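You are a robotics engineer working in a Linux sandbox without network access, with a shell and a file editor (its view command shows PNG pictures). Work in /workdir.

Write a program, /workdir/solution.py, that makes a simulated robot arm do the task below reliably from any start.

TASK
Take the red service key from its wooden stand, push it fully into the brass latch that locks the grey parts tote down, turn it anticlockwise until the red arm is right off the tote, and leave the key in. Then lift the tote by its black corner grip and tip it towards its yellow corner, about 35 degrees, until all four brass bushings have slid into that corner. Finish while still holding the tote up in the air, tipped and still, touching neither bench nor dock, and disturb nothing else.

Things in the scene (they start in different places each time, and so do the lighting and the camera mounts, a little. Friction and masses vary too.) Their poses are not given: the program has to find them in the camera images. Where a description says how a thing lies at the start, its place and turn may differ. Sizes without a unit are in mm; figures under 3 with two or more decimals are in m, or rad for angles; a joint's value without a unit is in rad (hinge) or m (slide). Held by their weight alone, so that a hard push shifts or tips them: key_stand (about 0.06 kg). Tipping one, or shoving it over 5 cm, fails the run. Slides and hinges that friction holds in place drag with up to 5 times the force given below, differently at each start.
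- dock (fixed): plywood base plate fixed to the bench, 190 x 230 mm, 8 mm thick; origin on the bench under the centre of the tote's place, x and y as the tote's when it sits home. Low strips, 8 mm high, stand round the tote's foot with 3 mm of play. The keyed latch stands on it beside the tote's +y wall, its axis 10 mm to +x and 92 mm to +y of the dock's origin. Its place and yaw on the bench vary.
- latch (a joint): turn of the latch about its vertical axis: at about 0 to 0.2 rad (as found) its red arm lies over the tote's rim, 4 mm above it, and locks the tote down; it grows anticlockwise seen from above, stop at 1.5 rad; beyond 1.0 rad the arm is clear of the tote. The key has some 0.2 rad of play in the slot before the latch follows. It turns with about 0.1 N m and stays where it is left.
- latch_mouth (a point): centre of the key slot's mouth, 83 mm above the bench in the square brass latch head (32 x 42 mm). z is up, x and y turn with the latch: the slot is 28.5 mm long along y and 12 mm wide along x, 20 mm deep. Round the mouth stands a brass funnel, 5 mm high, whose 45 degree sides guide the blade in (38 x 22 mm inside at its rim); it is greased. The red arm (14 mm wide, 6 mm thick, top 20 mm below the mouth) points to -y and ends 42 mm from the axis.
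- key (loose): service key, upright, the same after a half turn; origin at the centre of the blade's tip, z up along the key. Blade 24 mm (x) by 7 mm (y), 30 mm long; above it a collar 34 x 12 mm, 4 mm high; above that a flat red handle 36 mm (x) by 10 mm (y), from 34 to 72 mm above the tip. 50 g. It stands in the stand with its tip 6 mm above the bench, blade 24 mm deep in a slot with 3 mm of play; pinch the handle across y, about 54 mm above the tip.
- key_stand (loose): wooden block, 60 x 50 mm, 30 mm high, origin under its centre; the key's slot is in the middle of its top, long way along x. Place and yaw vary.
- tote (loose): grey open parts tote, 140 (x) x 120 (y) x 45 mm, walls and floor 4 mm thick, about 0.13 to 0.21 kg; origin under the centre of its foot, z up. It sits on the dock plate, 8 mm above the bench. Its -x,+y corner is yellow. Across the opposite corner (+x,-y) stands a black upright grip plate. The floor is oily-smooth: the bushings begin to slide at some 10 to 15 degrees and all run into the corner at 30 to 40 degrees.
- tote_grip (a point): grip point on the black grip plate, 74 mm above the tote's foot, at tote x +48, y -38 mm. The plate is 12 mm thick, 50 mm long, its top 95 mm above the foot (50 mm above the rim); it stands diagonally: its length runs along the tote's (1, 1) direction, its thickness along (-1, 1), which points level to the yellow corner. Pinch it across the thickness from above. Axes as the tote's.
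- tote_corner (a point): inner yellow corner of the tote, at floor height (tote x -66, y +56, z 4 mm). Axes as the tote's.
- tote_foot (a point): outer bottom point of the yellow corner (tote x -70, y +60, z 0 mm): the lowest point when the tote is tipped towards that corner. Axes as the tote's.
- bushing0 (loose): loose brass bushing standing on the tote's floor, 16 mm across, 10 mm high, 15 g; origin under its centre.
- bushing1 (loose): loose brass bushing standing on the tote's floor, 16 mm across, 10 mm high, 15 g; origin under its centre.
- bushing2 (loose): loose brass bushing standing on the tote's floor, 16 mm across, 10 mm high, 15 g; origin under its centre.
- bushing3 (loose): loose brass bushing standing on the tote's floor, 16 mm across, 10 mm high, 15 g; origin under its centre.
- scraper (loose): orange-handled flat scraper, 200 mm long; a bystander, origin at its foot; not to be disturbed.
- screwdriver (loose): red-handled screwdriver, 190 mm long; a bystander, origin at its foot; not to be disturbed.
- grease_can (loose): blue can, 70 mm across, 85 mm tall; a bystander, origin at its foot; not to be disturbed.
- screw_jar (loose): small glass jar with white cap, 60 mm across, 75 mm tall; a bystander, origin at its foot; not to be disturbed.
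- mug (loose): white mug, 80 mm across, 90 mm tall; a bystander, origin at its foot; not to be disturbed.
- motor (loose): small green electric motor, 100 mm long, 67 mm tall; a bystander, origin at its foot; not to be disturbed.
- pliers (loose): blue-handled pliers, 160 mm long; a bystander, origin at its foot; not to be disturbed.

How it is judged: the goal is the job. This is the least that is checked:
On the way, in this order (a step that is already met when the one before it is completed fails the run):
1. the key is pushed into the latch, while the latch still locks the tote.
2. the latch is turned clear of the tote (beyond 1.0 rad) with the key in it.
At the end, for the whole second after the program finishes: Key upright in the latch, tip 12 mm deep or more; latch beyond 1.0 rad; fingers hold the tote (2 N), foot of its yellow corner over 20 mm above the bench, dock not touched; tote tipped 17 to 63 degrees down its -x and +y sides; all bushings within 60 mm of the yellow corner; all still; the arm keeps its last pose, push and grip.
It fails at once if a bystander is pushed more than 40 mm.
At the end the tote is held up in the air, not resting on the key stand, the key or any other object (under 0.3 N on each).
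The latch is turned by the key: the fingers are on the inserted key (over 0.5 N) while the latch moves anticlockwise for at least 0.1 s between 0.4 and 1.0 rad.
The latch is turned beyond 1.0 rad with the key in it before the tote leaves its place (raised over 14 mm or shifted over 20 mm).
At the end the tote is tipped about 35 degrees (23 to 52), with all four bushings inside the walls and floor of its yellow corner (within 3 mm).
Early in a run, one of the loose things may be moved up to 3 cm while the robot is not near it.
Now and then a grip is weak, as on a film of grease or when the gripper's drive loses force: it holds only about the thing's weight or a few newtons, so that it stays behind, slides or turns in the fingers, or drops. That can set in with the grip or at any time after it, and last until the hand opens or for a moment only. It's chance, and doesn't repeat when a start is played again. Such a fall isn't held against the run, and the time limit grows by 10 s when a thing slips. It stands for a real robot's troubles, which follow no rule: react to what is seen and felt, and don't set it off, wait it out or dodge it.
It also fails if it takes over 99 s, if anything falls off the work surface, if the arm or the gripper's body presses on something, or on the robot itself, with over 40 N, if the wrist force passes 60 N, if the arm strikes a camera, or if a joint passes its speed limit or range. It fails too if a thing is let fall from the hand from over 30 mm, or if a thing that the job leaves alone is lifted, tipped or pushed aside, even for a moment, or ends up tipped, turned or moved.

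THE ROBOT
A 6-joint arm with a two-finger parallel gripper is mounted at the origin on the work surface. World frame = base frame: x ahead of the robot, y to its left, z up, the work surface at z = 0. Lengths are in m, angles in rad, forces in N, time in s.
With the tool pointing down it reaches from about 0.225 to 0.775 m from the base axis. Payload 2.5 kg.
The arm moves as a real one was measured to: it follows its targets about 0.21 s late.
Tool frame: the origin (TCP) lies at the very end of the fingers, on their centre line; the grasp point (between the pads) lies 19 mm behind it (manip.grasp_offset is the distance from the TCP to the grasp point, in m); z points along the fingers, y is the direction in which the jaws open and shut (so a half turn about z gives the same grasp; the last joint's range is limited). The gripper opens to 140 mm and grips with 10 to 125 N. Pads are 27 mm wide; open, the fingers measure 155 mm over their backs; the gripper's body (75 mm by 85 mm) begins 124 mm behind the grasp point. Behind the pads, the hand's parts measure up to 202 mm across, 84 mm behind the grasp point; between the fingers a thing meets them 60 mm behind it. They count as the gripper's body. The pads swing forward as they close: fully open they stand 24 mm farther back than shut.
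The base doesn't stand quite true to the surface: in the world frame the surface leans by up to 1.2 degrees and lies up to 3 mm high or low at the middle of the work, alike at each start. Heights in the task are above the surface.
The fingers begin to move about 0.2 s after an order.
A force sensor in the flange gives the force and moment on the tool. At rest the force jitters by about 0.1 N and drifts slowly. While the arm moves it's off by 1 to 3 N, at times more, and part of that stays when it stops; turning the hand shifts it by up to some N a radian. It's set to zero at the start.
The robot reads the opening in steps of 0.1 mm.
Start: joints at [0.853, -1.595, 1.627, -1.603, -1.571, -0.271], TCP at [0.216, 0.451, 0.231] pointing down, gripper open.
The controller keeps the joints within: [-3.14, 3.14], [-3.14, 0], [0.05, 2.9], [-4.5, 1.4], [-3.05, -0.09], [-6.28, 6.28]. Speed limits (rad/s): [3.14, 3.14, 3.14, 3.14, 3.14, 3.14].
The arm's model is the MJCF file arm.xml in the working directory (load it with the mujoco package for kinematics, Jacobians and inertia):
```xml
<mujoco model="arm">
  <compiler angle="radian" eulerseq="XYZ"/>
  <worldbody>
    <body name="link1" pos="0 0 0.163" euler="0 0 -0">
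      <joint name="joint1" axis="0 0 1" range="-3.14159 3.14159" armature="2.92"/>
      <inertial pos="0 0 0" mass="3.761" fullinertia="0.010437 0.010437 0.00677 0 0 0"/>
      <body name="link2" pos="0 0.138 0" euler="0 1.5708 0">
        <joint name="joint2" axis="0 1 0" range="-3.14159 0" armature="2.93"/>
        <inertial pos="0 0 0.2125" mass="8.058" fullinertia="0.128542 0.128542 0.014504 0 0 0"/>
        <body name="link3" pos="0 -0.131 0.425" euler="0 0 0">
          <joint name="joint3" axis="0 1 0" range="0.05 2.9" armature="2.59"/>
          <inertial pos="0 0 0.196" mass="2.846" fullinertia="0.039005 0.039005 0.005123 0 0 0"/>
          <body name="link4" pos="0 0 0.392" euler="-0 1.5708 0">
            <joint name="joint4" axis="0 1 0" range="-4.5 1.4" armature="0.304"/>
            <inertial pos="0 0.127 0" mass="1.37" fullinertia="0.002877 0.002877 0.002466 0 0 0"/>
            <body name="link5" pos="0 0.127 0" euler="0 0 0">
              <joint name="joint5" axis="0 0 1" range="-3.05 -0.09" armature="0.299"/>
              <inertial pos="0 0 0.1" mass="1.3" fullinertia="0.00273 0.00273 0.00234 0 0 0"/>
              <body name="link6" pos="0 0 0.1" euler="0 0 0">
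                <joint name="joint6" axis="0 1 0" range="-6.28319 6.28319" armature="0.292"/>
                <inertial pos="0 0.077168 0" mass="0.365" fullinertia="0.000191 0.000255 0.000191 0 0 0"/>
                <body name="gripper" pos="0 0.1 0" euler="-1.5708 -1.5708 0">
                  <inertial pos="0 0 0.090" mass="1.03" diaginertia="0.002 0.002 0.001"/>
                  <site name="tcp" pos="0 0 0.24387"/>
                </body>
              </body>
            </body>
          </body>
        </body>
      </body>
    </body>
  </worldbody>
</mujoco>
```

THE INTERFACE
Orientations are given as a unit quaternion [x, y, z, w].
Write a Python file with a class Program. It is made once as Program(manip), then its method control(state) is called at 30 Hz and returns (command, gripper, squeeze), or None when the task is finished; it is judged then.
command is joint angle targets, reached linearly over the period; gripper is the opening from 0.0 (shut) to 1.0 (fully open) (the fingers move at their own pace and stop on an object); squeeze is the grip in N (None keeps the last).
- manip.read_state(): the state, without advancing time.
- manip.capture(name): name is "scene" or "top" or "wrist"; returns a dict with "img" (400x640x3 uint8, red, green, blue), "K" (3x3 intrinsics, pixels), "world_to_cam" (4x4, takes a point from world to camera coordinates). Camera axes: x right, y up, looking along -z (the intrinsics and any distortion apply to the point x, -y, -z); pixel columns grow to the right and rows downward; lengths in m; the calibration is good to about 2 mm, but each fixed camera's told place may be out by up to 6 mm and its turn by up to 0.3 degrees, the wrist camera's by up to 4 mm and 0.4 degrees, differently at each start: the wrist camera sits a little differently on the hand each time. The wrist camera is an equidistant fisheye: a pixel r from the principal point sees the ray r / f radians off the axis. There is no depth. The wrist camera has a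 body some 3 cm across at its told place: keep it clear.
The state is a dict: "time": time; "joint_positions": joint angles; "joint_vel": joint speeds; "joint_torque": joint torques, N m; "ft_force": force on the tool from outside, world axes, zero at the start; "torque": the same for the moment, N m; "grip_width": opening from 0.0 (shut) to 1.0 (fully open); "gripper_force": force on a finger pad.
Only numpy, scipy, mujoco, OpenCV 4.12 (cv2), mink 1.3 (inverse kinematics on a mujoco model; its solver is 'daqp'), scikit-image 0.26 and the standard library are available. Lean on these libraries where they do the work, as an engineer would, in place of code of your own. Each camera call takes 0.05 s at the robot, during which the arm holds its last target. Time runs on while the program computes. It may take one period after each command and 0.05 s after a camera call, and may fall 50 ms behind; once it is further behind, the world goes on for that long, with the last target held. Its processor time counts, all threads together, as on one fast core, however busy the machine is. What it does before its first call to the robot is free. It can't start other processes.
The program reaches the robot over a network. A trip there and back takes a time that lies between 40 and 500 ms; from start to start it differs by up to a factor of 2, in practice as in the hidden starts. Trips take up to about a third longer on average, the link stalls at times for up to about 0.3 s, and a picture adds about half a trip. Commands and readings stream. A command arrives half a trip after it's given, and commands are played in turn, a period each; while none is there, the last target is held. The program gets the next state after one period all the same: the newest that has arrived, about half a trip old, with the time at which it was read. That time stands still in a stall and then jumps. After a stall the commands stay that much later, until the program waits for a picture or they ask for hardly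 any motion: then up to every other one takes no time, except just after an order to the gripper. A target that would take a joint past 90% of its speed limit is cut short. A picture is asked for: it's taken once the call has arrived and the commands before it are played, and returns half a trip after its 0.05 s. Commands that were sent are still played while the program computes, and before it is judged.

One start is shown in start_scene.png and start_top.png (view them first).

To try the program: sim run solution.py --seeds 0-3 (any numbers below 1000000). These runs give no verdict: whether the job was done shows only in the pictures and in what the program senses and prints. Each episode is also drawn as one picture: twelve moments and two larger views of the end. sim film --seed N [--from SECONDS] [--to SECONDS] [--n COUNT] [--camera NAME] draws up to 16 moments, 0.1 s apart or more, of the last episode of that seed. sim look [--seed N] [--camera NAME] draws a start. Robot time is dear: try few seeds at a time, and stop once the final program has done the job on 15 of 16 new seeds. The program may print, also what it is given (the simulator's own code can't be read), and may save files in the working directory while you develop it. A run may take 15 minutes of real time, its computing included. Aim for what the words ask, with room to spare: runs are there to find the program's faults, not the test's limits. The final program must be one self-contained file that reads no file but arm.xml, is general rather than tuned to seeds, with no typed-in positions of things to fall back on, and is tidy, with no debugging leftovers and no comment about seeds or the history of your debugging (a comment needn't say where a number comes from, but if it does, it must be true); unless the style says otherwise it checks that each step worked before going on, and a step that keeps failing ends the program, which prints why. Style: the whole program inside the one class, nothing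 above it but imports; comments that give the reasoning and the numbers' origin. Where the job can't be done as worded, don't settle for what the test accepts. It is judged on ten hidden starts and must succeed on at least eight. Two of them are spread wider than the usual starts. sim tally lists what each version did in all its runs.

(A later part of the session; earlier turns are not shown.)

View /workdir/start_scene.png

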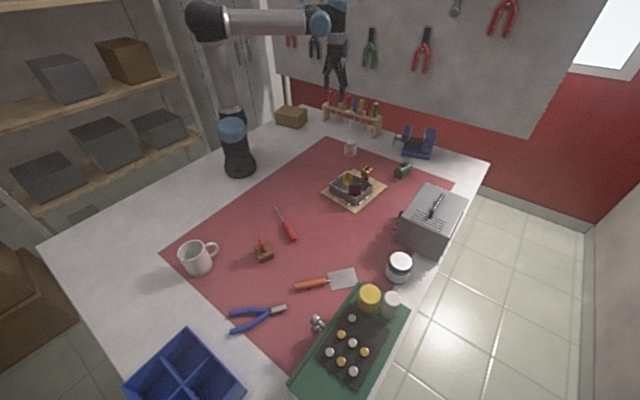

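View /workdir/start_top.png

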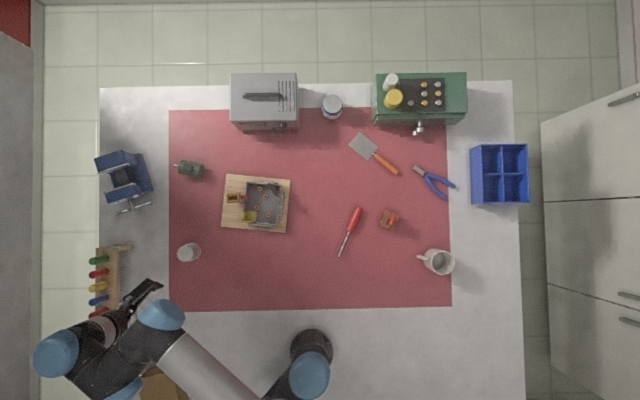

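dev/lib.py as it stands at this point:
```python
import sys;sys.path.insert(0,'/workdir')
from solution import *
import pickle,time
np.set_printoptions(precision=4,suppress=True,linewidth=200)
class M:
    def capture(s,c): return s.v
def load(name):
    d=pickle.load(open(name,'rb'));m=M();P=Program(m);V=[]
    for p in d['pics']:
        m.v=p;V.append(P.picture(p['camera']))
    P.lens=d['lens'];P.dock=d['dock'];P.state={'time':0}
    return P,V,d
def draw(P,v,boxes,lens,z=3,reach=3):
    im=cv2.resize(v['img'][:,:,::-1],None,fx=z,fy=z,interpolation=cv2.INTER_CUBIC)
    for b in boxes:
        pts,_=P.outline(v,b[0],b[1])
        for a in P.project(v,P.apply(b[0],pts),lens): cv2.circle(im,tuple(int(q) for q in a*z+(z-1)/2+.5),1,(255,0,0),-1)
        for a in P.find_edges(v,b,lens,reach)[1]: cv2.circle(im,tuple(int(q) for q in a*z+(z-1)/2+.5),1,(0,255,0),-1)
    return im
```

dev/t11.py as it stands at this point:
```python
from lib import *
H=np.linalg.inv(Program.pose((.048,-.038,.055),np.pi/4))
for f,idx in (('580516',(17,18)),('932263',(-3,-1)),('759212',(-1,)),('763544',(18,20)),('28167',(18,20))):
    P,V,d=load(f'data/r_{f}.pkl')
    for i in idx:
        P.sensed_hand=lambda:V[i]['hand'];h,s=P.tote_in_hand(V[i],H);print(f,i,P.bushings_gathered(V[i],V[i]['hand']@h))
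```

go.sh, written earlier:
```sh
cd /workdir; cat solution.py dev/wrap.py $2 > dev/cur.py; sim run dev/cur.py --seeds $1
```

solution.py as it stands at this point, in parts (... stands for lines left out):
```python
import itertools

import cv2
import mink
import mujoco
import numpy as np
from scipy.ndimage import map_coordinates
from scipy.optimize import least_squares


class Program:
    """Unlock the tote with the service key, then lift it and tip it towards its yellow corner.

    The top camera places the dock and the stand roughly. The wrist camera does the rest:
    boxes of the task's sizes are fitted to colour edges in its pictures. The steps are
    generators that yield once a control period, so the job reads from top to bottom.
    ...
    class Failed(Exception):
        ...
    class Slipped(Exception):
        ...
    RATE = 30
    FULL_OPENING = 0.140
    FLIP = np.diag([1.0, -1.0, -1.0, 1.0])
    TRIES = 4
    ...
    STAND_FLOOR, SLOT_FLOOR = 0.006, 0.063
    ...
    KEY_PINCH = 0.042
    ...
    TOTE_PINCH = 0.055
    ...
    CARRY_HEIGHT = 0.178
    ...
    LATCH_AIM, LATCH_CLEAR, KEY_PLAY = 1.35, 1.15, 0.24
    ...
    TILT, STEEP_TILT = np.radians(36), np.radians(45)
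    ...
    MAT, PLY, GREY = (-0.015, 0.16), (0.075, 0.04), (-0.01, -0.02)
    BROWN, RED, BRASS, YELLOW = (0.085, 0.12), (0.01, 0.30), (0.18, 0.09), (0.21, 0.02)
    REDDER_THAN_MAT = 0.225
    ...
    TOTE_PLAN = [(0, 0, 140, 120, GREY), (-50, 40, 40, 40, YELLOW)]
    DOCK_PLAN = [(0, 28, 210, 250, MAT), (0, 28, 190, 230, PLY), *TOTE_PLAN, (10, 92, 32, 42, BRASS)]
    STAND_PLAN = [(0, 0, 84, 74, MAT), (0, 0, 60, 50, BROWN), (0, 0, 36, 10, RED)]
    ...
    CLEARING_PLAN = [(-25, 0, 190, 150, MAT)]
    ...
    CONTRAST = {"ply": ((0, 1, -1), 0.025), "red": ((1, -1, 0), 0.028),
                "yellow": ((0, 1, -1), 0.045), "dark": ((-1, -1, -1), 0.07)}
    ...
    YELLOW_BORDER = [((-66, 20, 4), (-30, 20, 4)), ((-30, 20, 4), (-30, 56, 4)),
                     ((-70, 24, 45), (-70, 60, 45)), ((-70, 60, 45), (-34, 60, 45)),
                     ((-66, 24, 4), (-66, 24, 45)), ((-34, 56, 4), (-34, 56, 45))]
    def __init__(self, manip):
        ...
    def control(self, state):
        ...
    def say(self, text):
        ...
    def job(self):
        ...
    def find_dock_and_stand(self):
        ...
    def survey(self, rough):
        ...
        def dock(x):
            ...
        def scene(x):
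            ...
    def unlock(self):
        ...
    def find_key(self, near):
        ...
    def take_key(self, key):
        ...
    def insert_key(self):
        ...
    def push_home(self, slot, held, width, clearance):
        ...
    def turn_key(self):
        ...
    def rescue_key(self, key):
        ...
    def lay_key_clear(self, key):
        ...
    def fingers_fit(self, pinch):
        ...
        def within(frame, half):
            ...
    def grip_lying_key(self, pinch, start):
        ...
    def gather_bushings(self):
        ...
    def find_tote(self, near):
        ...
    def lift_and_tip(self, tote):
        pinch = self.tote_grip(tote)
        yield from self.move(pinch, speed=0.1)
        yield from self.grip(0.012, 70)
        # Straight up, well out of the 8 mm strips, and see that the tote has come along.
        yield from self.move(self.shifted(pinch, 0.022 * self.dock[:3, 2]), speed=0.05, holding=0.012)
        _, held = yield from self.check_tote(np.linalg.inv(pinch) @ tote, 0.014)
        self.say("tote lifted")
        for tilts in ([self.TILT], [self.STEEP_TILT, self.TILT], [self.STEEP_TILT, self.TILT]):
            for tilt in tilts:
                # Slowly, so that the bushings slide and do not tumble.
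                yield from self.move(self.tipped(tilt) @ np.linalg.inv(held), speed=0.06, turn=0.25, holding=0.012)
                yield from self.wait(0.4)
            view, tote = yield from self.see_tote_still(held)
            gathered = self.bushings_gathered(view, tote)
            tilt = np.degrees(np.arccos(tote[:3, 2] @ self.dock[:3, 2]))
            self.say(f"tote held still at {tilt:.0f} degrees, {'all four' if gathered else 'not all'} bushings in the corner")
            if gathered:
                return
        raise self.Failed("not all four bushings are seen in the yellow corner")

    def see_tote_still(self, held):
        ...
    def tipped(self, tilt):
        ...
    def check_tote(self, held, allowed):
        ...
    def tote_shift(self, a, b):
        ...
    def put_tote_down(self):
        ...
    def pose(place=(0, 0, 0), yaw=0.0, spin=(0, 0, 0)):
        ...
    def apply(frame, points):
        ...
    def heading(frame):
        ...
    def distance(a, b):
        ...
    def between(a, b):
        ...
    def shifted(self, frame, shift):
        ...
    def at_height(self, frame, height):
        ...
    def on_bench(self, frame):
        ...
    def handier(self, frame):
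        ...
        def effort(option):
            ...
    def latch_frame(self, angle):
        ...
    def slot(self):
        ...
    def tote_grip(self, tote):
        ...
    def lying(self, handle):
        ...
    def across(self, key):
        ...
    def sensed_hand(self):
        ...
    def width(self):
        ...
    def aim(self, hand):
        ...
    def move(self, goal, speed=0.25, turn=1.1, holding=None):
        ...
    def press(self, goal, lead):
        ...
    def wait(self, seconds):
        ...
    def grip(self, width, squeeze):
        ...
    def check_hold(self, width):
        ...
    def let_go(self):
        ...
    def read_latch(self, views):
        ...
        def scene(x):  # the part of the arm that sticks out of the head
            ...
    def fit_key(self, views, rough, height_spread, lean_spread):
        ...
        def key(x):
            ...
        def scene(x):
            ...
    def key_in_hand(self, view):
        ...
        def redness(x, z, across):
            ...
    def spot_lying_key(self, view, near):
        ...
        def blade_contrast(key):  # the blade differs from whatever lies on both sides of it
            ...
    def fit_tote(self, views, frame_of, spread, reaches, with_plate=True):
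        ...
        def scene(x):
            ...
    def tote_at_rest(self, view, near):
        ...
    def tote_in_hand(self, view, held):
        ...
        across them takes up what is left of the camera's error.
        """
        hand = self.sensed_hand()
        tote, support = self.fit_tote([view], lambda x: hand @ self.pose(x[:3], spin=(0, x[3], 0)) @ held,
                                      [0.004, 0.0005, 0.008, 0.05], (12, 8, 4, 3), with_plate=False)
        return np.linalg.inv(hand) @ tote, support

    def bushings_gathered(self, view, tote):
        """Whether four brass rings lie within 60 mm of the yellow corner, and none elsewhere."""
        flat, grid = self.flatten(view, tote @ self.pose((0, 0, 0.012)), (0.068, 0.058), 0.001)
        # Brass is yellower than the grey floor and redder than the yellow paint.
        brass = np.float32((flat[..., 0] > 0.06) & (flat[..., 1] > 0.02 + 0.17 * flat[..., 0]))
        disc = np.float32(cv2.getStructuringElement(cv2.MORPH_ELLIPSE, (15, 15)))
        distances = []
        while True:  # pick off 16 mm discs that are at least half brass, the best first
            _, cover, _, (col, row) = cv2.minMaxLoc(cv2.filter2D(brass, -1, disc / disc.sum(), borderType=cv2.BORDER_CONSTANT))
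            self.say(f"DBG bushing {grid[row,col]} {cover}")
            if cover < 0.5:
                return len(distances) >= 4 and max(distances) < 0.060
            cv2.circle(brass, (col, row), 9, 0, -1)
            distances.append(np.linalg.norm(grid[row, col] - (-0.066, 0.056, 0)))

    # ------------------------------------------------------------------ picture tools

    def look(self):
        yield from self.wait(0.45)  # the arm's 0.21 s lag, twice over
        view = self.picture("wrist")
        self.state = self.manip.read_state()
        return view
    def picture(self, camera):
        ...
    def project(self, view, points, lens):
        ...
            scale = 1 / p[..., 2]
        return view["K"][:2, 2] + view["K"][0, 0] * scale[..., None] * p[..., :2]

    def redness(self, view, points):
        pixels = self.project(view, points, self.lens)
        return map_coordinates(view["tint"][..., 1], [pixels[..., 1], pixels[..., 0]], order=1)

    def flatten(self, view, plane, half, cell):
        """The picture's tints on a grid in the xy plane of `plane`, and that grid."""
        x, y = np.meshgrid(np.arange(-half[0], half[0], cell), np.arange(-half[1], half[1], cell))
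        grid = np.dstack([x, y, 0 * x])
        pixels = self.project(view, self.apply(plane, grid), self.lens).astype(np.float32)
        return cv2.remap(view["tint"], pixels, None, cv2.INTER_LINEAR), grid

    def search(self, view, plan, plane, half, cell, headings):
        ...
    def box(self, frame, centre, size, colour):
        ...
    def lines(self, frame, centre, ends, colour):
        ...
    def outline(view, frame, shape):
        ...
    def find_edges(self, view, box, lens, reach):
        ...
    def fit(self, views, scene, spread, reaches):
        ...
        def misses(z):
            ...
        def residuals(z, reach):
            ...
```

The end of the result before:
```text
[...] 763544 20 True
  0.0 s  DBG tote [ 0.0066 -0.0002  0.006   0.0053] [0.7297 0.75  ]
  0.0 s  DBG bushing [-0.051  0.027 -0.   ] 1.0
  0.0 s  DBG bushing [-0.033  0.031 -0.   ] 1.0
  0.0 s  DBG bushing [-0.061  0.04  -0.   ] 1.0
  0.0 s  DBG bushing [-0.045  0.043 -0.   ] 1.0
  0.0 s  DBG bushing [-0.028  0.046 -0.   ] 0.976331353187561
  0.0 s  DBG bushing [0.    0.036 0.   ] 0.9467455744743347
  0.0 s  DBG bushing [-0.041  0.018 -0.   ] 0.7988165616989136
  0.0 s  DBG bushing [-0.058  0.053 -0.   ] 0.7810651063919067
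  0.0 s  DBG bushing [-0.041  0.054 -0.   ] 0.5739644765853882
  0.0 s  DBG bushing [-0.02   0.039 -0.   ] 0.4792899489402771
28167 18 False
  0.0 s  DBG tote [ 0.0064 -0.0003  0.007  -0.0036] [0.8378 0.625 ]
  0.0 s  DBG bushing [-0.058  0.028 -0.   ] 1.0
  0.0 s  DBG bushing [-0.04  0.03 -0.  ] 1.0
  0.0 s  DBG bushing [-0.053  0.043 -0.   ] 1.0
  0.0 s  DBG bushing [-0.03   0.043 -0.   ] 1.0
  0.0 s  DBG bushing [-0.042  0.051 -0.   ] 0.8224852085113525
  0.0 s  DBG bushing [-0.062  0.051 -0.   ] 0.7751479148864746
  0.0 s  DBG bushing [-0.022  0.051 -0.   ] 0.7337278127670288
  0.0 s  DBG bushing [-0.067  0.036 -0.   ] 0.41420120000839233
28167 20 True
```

```bash
cd /workdir; cat > dev/t11.py <<'E'
from lib import *
H=np.linalg.inv(Program.pose((.048,-.038,.055),np.pi/4));A=[];B=[];C=[]
cm=lambda a,lo,hi:cv2.applyColorMap(np.uint8(np.clip((a-lo)/(hi-lo),0,1)*255),cv2.COLORMAP_TURBO)
for f,idx in (('580516',(17,18)),('932263',(-3,-1)),('759212',(-1,)),('763544',(20,)),('28167',(18,20))):
    P,V,d=load(f'data/r_{f}.pkl');P.say=lambda t:0
    for i in idx:
        P.sensed_hand=lambda:V[i]['hand'];h,s=P.tote_in_hand(V[i],H);T=V[i]['hand']@h
        v=V[i];pl=T@P.pose((-.035,.025,.014))
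        t,_=P.flatten(v,pl,(.04,.04),.0003);rgb,_=P.flatten(dict(v,tint=v['img'].astype(np.float32)),pl,(.04,.04),.0003)
        A.append(np.uint8(np.clip(rgb[::-1,:,::-1]*110/rgb.mean(),0,255)));B.append(cm(np.arctan2(t[::-1,:,1],t[::-1,:,0]),0,.8))
        r,_=P.flatten(dict(v,tint=v['rgb']),pl,(.04,.04),.0003);C.append(cm(np.log(r[::-1,:,0]+10),3,5.5))
cv2.imwrite('m.png',np.vstack([np.hstack(x) for x in (A,B,C)]))
E
python dev/t11.py
```

View /workdir/m.png

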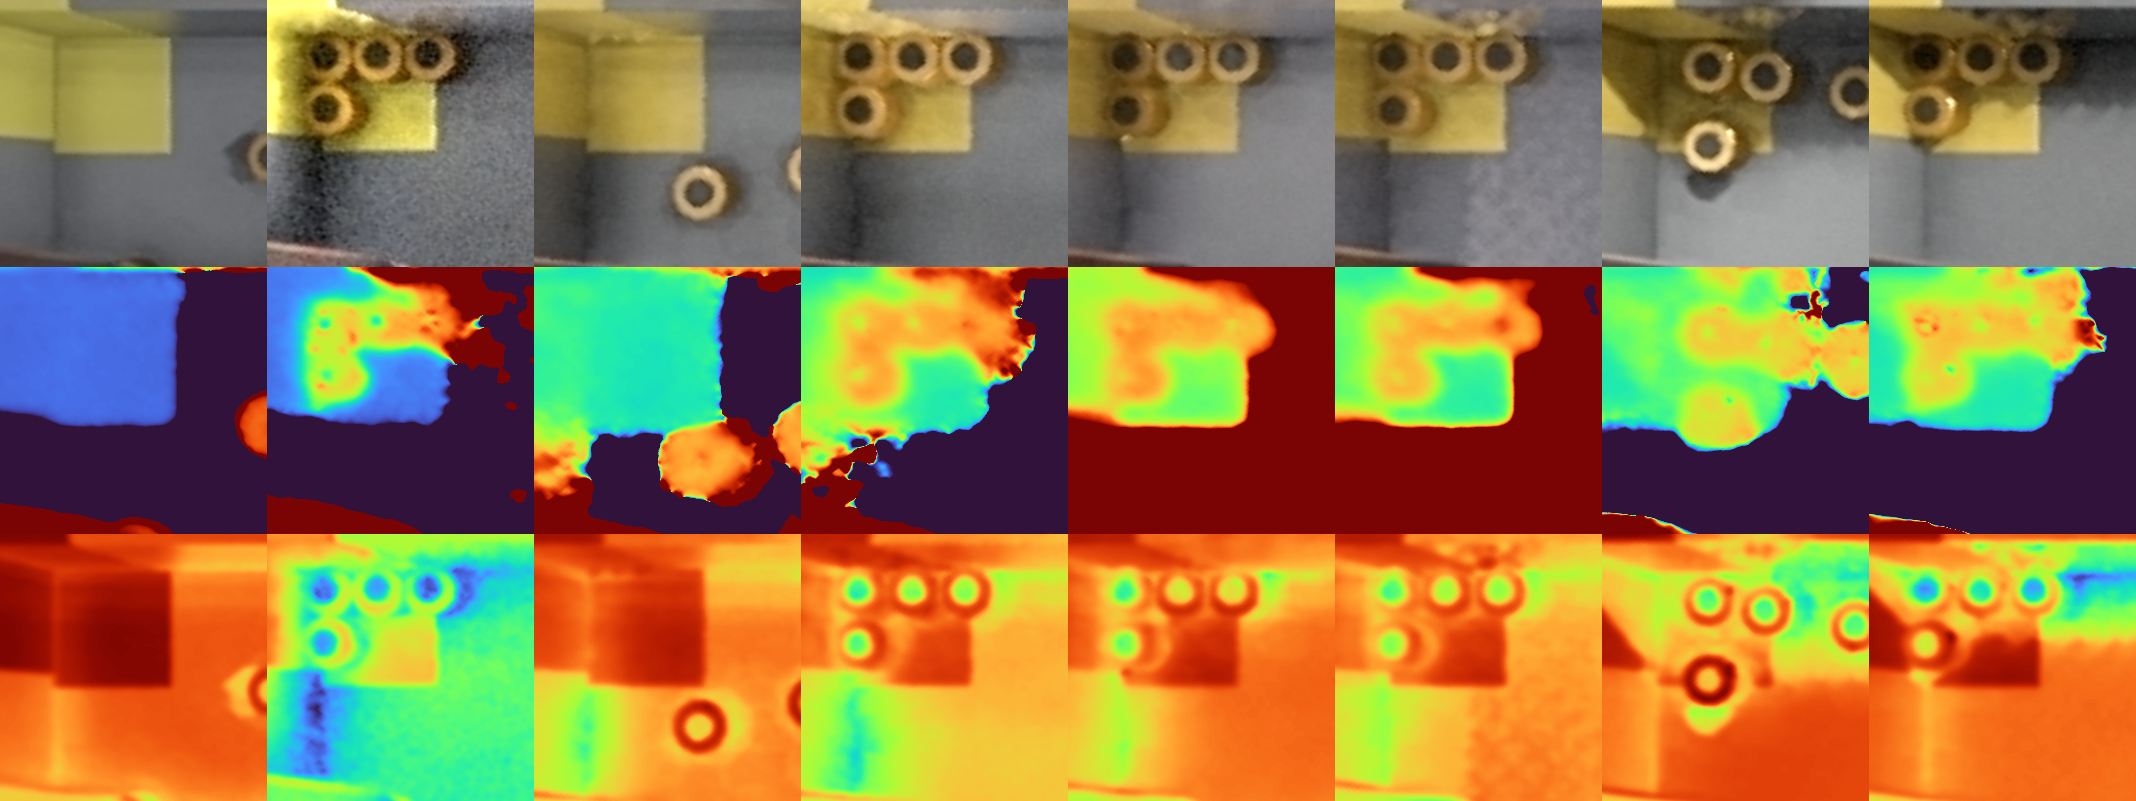

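```bash
cd /workdir; python - <<'E'
s=open('solution.py').read()
def R(a,b):
    global s
    assert s.count(a)>=1,a
    s=s.replace(a,b)
a=s.index('    def bushings_gathered(');b=s.index('    # ------------------------------------------------------------------ picture tools')
s=s[:a]+'''    def count_bushings(self, view, tote):
        """How many bushings lie within 60 mm of the yellow corner.

        In warm light brass has the tint of the yellow paint, so they are told by shape: a
        dark hole with a brighter, brassy ring all round it, 6 mm out.
        """
        tops = tote @ self.pose((0, 0, 0.014))
        rgb, grid = self.flatten(view, tops, (0.075, 0.065), 0.001, "rgb")
        tint, _ = self.flatten(view, tops, (0.075, 0.065), 0.001)
        ring = np.uint8(abs(np.hypot(*np.mgrid[-6:7, -6:7]) - 6) < 0.5)
        light = np.log(rgb[..., 0] + 10)
        depth = (cv2.erode(light, ring) - light) * (cv2.erode(tint[..., 0], ring) > 0.03)
        holes = peak_local_max(depth, min_distance=7, threshold_abs=0.12, num_peaks=4)
        self.say(f"DBG bushing {[(grid[r,c,:2].round(3).tolist(),round(float(depth[r,c]),2)) for r,c in peak_local_max(depth, min_distance=7, threshold_abs=0.01, num_peaks=6)]}")
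        return sum(np.linalg.norm(grid[row, col] - (-0.066, 0.056, 0)) < 0.060 for row, col in holes)

'''+s[b:]
R('from scipy.optimize import least_squares\n','from scipy.optimize import least_squares\nfrom skimage.feature import peak_local_max\n')
R('''    def flatten(self, view, plane, half, cell):
        """The picture's tints on a grid''','''    def flatten(self, view, plane, half, cell, layer="tint"):
        """A layer of the picture on a grid''')
R('return cv2.remap(view["tint"], pixels','return cv2.remap(view[layer], pixels')
R('gathered = self.bushings_gathered(view, tote)','count = self.count_bushings(view, tote)')
R("{'all four' if gathered else 'not all'} bushings in the corner","{count} bushings in the yellow corner")
R('if gathered:','if count == 4:')
open('solution.py','w').write(s)
E
cat > dev/t11.py <<'E'
from lib import *
H=np.linalg.inv(Program.pose((.048,-.038,.055),np.pi/4))
for f,idx in (('580516',(17,18)),('932263',(-3,-1)),('759212',(-1,)),('763544',(18,20)),('28167',(18,20))):
    P,V,d=load(f'data/r_{f}.pkl');P.say=lambda t:print(t) if 'bush' in t else 0
    for i in idx:
        P.sensed_hand=lambda:V[i]['hand'];h,s=P.tote_in_hand(V[i],H);print(f,i,P.count_bushings(V[i],V[i]['hand']@h))
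E
python dev/t11.py
```

```text
DBG bushing [([0.007, 0.018], 0.57), ([0.025, -0.007], 0.54), ([-0.054, 0.054], 0.04)]
580516 17 0
DBG bushing [([-0.027, 0.049], 0.65), ([-0.042, 0.049], 0.6), ([-0.06, 0.048], 0.57), ([-0.058, 0.032], 0.54), ([-0.046, 0.032], 0.03)]
580516 18 4
DBG bushing [([0.009, 0.014], 0.7), ([0.028, -0.005], 0.67), ([-0.025, 0.007], 0.59), ([-0.061, 0.052], 0.07)]
932263 -3 0
DBG bushing [([-0.042, 0.048], 0.83), ([-0.058, 0.048], 0.75), ([-0.026, 0.048], 0.73), ([-0.058, 0.032], 0.73), ([-0.047, 0.038], 0.09)]
932263 -1 4
DBG bushing [([-0.058, 0.048], 0.6), ([-0.059, 0.032], 0.59), ([-0.041, 0.049], 0.47), ([-0.025, 0.05], 0.25), ([-0.046, 0.03], 0.04)]
759212 -1 4
DBG bushing [([-0.036, 0.048], 0.64), ([-0.044, 0.027], 0.6), ([-0.059, 0.046], 0.55), ([-0.005, 0.046], 0.48), ([-0.057, 0.034], 0.08), ([-0.047, 0.053], 0.05)]
763544 18 3
DBG bushing [([-0.042, 0.048], 0.62), ([-0.026, 0.049], 0.56), ([-0.059, 0.032], 0.53), ([-0.059, 0.048], 0.49), ([-0.047, 0.034], 0.03)]
763544 20 4
DBG bushing [([0.001, 0.037], 0.7), ([-0.043, 0.021], 0.69), ([-0.043, 0.045], 0.68), ([-0.026, 0.042], 0.68), ([-0.06, 0.052], 0.14), ([-0.057, 0.042], 0.06)]
28167 18 3
DBG bushing [([-0.026, 0.049], 0.76), ([-0.041, 0.049], 0.76), ([-0.058, 0.048], 0.69), ([-0.058, 0.032], 0.57), ([-0.048, 0.038], 0.23)]
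28167 20 4
```

```bash
cd /workdir; sed -i 's/threshold_abs=0.12/threshold_abs=0.18/' solution.py; cat > dev/ev.py <<'E'
import pickle,sys,numpy as np
# per-grip summary: force and width changes
for f in sys.argv[1:]:
    d=pickle.load(open(f,'rb'));L=d['log'];out=[];last=None
    for l in L:
        if l['op']==0:
            k=(l['gripper_force'],l['grip_width']*140)
            if k[0]>0.5 or k[1]<12:
                if last is None or abs(k[0]-last[0])>max(2.5,.08*last[0]) or abs(k[1]-last[1])>1: out.append('%.1f:%.0fN/%.1f'%(l['time'],*k));last=k
        elif last is not None: last=None;out.append('|')
    print(f,np.round(d['dock'][:3,3],4),np.round(d['dock'][:2,2],4),np.round(d['lens']*1e3,1),'\n   ',' '.join(out))
E
bash dev/go.sh 6-13 > dev/o.txt; grep -v "DBG key\|DBG tote\|drawn" dev/o.txt; python dev/ev.py $(grep -o 'data/r_.*pkl' dev/o.txt)
```

```text
seed 6: ran (47.97 s, 0.47 s of it while the program computed)
  peaks (forces smoothed over 0.04 s; joint_speed as a share of its limit): {'wrist_N': 21.12, 'joint_speed': 0.77}
  printed:
      8.6 s  DBG latch 0.027019283104717684 [0.8409]
      8.6 s  dock found, latch at 0.03 rad
     13.8 s  key in the stand, latch at 0.03 rad
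     24.4 s  DBG touched True 3.1
     27.1 s  DBG latch 0.021638037130452835 [0.8182]
     27.1 s  key in the latch, latch at 0.02 rad
     34.2 s  DBG latch 1.3391631499013659 [0.9091]
     34.2 s  key in the latch, latch at 1.34 rad
     41.4 s  DBG moved 1.1
     41.4 s  tote lifted
     45.5 s  DBG moved 1.1
     46.5 s  DBG moved 0.8
     46.5 s  DBG moved 0.3
     46.5 s  DBG bushing [([-0.042, 0.048], 0.61), ([-0.059, 0.047], 0.6), ([-0.026, 0.048], 0.59), ([-0.059, 0.032], 0.58)]
     46.5 s  tote held still at 36 degrees, 4 bushings in the yellow corner
    data/r_147626.pkl
seed 7: ran (48.68 s, 0.42 s of it while the program computed)
  peaks (forces smoothed over 0.04 s; joint_speed as a share of its limit): {'wrist_N': 19.79, 'joint_speed': 0.57}
  printed:
      9.1 s  DBG latch 0.2105770299562222 [0.8409]
      9.1 s  dock found, latch at 0.21 rad
     14.1 s  key in the stand, latch at 0.21 rad
     24.8 s  DBG touched True 0.9
     27.6 s  DBG latch 0.22235028673451168 [0.8636]
     27.6 s  key in the latch, latch at 0.22 rad
     34.5 s  DBG latch 1.3449420182000464 [0.8182]
     34.5 s  key in the latch, latch at 1.34 rad
     41.9 s  DBG moved 0.6
     41.9 s  tote lifted
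     46.1 s  DBG moved 0.9
     47.2 s  DBG moved 0.8
     47.2 s  DBG moved 0.5
     47.2 s  DBG bushing [([-0.042, 0.048], 0.78), ([-0.059, 0.048], 0.76), ([-0.059, 0.032], 0.71), ([-0.027, 0.048], 0.64), ([-0.047, 0.038], 0.19)]
     47.2 s  tote held still at 36 degrees, 4 bushings in the yellow corner
    data/r_298061.pkl
seed 8: ran (43.39 s, 0.43 s of it while the program computed)
  peaks (forces smoothed over 0.04 s; joint_speed as a share of its limit): {'wrist_N': 18.0, 'joint_speed': 0.6}
  printed:
      8.1 s  DBG latch 0.07961823554703742 [0.9318]
      8.1 s  dock found, latch at 0.08 rad
     12.4 s  key in the stand, latch at 0.08 rad
     21.4 s  DBG touched True 0.7
     23.8 s  DBG latch 0.07131802613788496 [0.8636]
     23.8 s  key in the latch, latch at 0.07 rad
     30.5 s  DBG latch 1.3360914871365832 [0.8182]
     30.5 s  key in the latch, latch at 1.34 rad
     37.1 s  DBG moved 1.6
     37.1 s  tote lifted
     41.1 s  DBG moved 0.6
     41.9 s  DBG moved 0.5
     41.9 s  DBG moved 0.1
     41.9 s  DBG bushing [([-0.041, 0.048], 0.56), ([-0.058, 0.048], 0.53), ([-0.058, 0.032], 0.52), ([-0.026, 0.048], 0.48), ([-0.045, 0.031], 0.02)]
     41.9 s  tote held still at 36 degrees, 4 bushings in the yellow corner
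    data/r_199898.pkl
seed 9: ran (45.48 s, 0.43 s of it while the program computed)
  peaks (forces smoothed over 0.04 s; joint_speed as a share of its limit): {'wrist_N': 18.87, 'joint_speed': 0.69}
  printed:
      8.8 s  DBG latch 0.1285569397475985 [0.8864]
      8.8 s  dock found, latch at 0.13 rad
     13.3 s  key in the stand, latch at 0.13 rad
     22.6 s  DBG touched True 0.4
     25.3 s  DBG latch 0.12212796700434954 [0.8182]
     25.3 s  key in the latch, latch at 0.12 rad
     32.0 s  DBG latch 1.373131460058594 [0.8182]
     32.0 s  key in the latch, latch at 1.37 rad
     39.1 s  DBG moved 0.4
     39.1 s  tote lifted
     43.1 s  DBG moved 0.9
     44.0 s  DBG moved 0.9
     44.0 s  DBG moved 0.4
     44.0 s  DBG bushing [([-0.059, 0.032], 0.4), ([-0.041, 0.049], 0.32), ([-0.058, 0.048], 0.27), ([-0.025, 0.048], 0.24)]
     44.0 s  tote held still at 36 degrees, 4 bushings in the yellow corner
    data/r_971172.pkl
seed 10: ran (46.76 s, 0.36 s of it while the program computed)
  peaks (forces smoothed over 0.04 s; joint_speed as a share of its limit): {'wrist_N': 17.75, 'joint_speed': 0.73}
  printed:
      9.2 s  DBG latch 0.04590013343144605 [0.8182]
      9.2 s  dock found, latch at 0.05 rad
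     13.2 s  key in the stand, latch at 0.05 rad
     22.9 s  DBG touched True -0.2
     25.7 s  DBG latch 0.049840198019588056 [0.8182]
     25.7 s  key in the latch, latch at 0.05 rad
     32.7 s  DBG latch 1.3236249122127004 [0.8182]
     32.7 s  key in the latch, latch at 1.32 rad
     40.1 s  DBG moved 2.4
     40.1 s  tote lifted
     44.3 s  DBG moved 0.9
     45.3 s  DBG moved 1.1
     45.3 s  DBG moved 0.2
     45.3 s  DBG bushing [([-0.059, 0.048], 0.84), ([-0.042, 0.048], 0.78), ([-0.027, 0.048], 0.74), ([-0.059, 0.032], 0.72), ([-0.047, 0.038], 0.23)]
     45.3 s  tote held still at 36 degrees, 4 bushings in the yellow corner
    data/r_723336.pkl
seed 11: ran (44.89 s, 0.4 s of it while the program computed)
  peaks (forces smoothed over 0.04 s; joint_speed as a share of its limit): {'wrist_N': 19.24, 'joint_speed': 0.7}
  printed:
      8.9 s  DBG latch 0.1461189644938316 [0.8636]
      8.9 s  dock found, latch at 0.15 rad
     12.9 s  key in the stand, latch at 0.15 rad
     21.9 s  DBG touched True 2.6
     24.6 s  DBG latch 0.15491566074649116 [0.8636]
     24.6 s  key in the latch, latch at 0.15 rad
     31.4 s  DBG latch 1.3435165372052014 [0.8182]
     31.4 s  key in the latch, latch at 1.34 rad
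     38.4 s  DBG moved 0.9
     38.4 s  tote lifted
     42.5 s  DBG moved 0.6
     43.4 s  DBG moved 0.7
     43.4 s  DBG moved 0.1
     43.4 s  DBG bushing [([-0.059, 0.032], 0.7), ([-0.026, 0.048], 0.7), ([-0.042, 0.048], 0.65), ([-0.058, 0.049], 0.61)]
     43.4 s  tote held still at 36 degrees, 4 bushings in the yellow corner
    data/r_624605.pkl
seed 12: ran (54.08 s, 0.4 s of it while the program computed)
  peaks (forces smoothed over 0.04 s; joint_speed as a share of its limit): {'wrist_N': 19.61, 'joint_speed': 0.77}
  printed:
      8.6 s  DBG latch 0.10465726243545281 [0.7273]
      8.6 s  dock found, latch at 0.10 rad
     13.1 s  key in the stand, latch at 0.10 rad
     15.6 s  slip: the fingers are 1 mm apart, not 10
     20.8 s  key in the stand, latch at 0.10 rad
     30.7 s  DBG touched True 0.9
     33.4 s  DBG latch 0.10322476298902905 [0.8636]
     33.4 s  key in the latch, latch at 0.10 rad
     40.3 s  DBG latch 1.330870712082443 [0.8636]
     40.3 s  key in the latch, latch at 1.33 rad
     47.5 s  DBG moved 1.8
     47.5 s  tote lifted
     51.7 s  DBG moved 1.2
     52.6 s  DBG moved 1.2
     52.6 s  DBG moved 0.1
     52.6 s  DBG bushing [([-0.027, 0.049], 0.78), ([-0.042, 0.049], 0.73), ([-0.059, 0.049], 0.69), ([-0.059, 0.031], 0.56)]
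     52.6 s  tote held still at 36 degrees, 4 bushings in the yellow corner
    data/r_52960.pkl
seed 13: ran (19.2 s, 0.3 s of it while the program computed)
  peaks (forces smoothed over 0.04 s; joint_speed as a share of its limit): {'wrist_N': 0.79, 'joint_speed': 0.57}
  printed:
     17.7 s  giving up: the dock's outline does not match the wrist pictures
    data/r_283907.pkl
8 run
data/r_147626.pkl [ 0.5317  0.1787 -0.0034] [ 0.0038 -0.0029] [ 0.7 -0.9  0.9 -2.5 -0.3 -0.2  0.7] 
    15.4:19N/9.2 | 28.8:61N/8.0 | 39.7:69N/10.1
data/r_298061.pkl [ 0.6205  0.1956 -0.0036] [ 0.0023 -0.002 ] [-0.6 -1.1  0.5 -2.2 -0.1 -0.   0.3] 
    15.8:19N/9.4 | 29.3:35N/8.7 29.3:60N/7.8 | 40.2:42N/10.8 40.2:69N/10.1
data/r_199898.pkl [ 0.5448  0.1748 -0.0034] [ 0.0056 -0.0044] [-0.5 -1.3  0.  -1.6 -0.4 -0.6 -0.3] 
    14.0:19N/9.4 | 25.4:35N/8.7 25.4:60N/7.8 | 35.6:69N/10.2
data/r_971172.pkl [ 0.5219  0.0134 -0.0043] [ 0.0051 -0.0092] [ 1.4 -0.2  0.3  1.1 -1.6 -0.8  0.1] 
    14.9:19N/9.4 | 26.9:61N/7.8 | 37.5:68N/10.1
data/r_723336.pkl [ 0.5167  0.0203 -0.0035] [-0.0006 -0.0021] [-2.2 -1.7 -0.7 -1.7  2.5 -0.2 -0.5] 
    14.9:19N/9.4 | 27.4:60N/7.8 | 38.5:69N/10.2
data/r_624605.pkl [ 0.5637  0.0343 -0.0035] [-0.0002  0.0011] [ 1.3 -2.5 -1.1 -2.7 -3.4 -0.9 -1. ] 
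    14.5:19N/9.2 | 26.2:1N/10.2 26.2:60N/7.8 26.6:31N/8.9 26.6:8N/9.8 26.6:5N/9.8 27.1:63N/7.7 | 36.8:69N/10.1
data/r_52960.pkl [ 0.4502  0.0994 -0.0029] [ 0.0002 -0.0019] [-0.6 -0.1  0.6  0.1  1.3 -0.4  0.4] 
    14.8:19N/9.2 15.0:15N/9.5 15.1:5N/9.8 15.4:3N/9.8 15.5:0N/9.2 15.6:0N/1.0 | 22.4:19N/9.4 | 35.0:61N/7.8 | 45.9:69N/10.1
Traceback (most recent call last):
  File "/workdir/dev/ev.py", line 11, in <module>
    print(f,np.round(d['dock'][:3,3],4),np.round(d['dock'][:2,2],4),np.round(d['lens']*1e3,1),'\n   ',' '.join(out))
                     ~~~~~~~~~^^^^^^
TypeError: 'NoneType' object is not subscriptable
```

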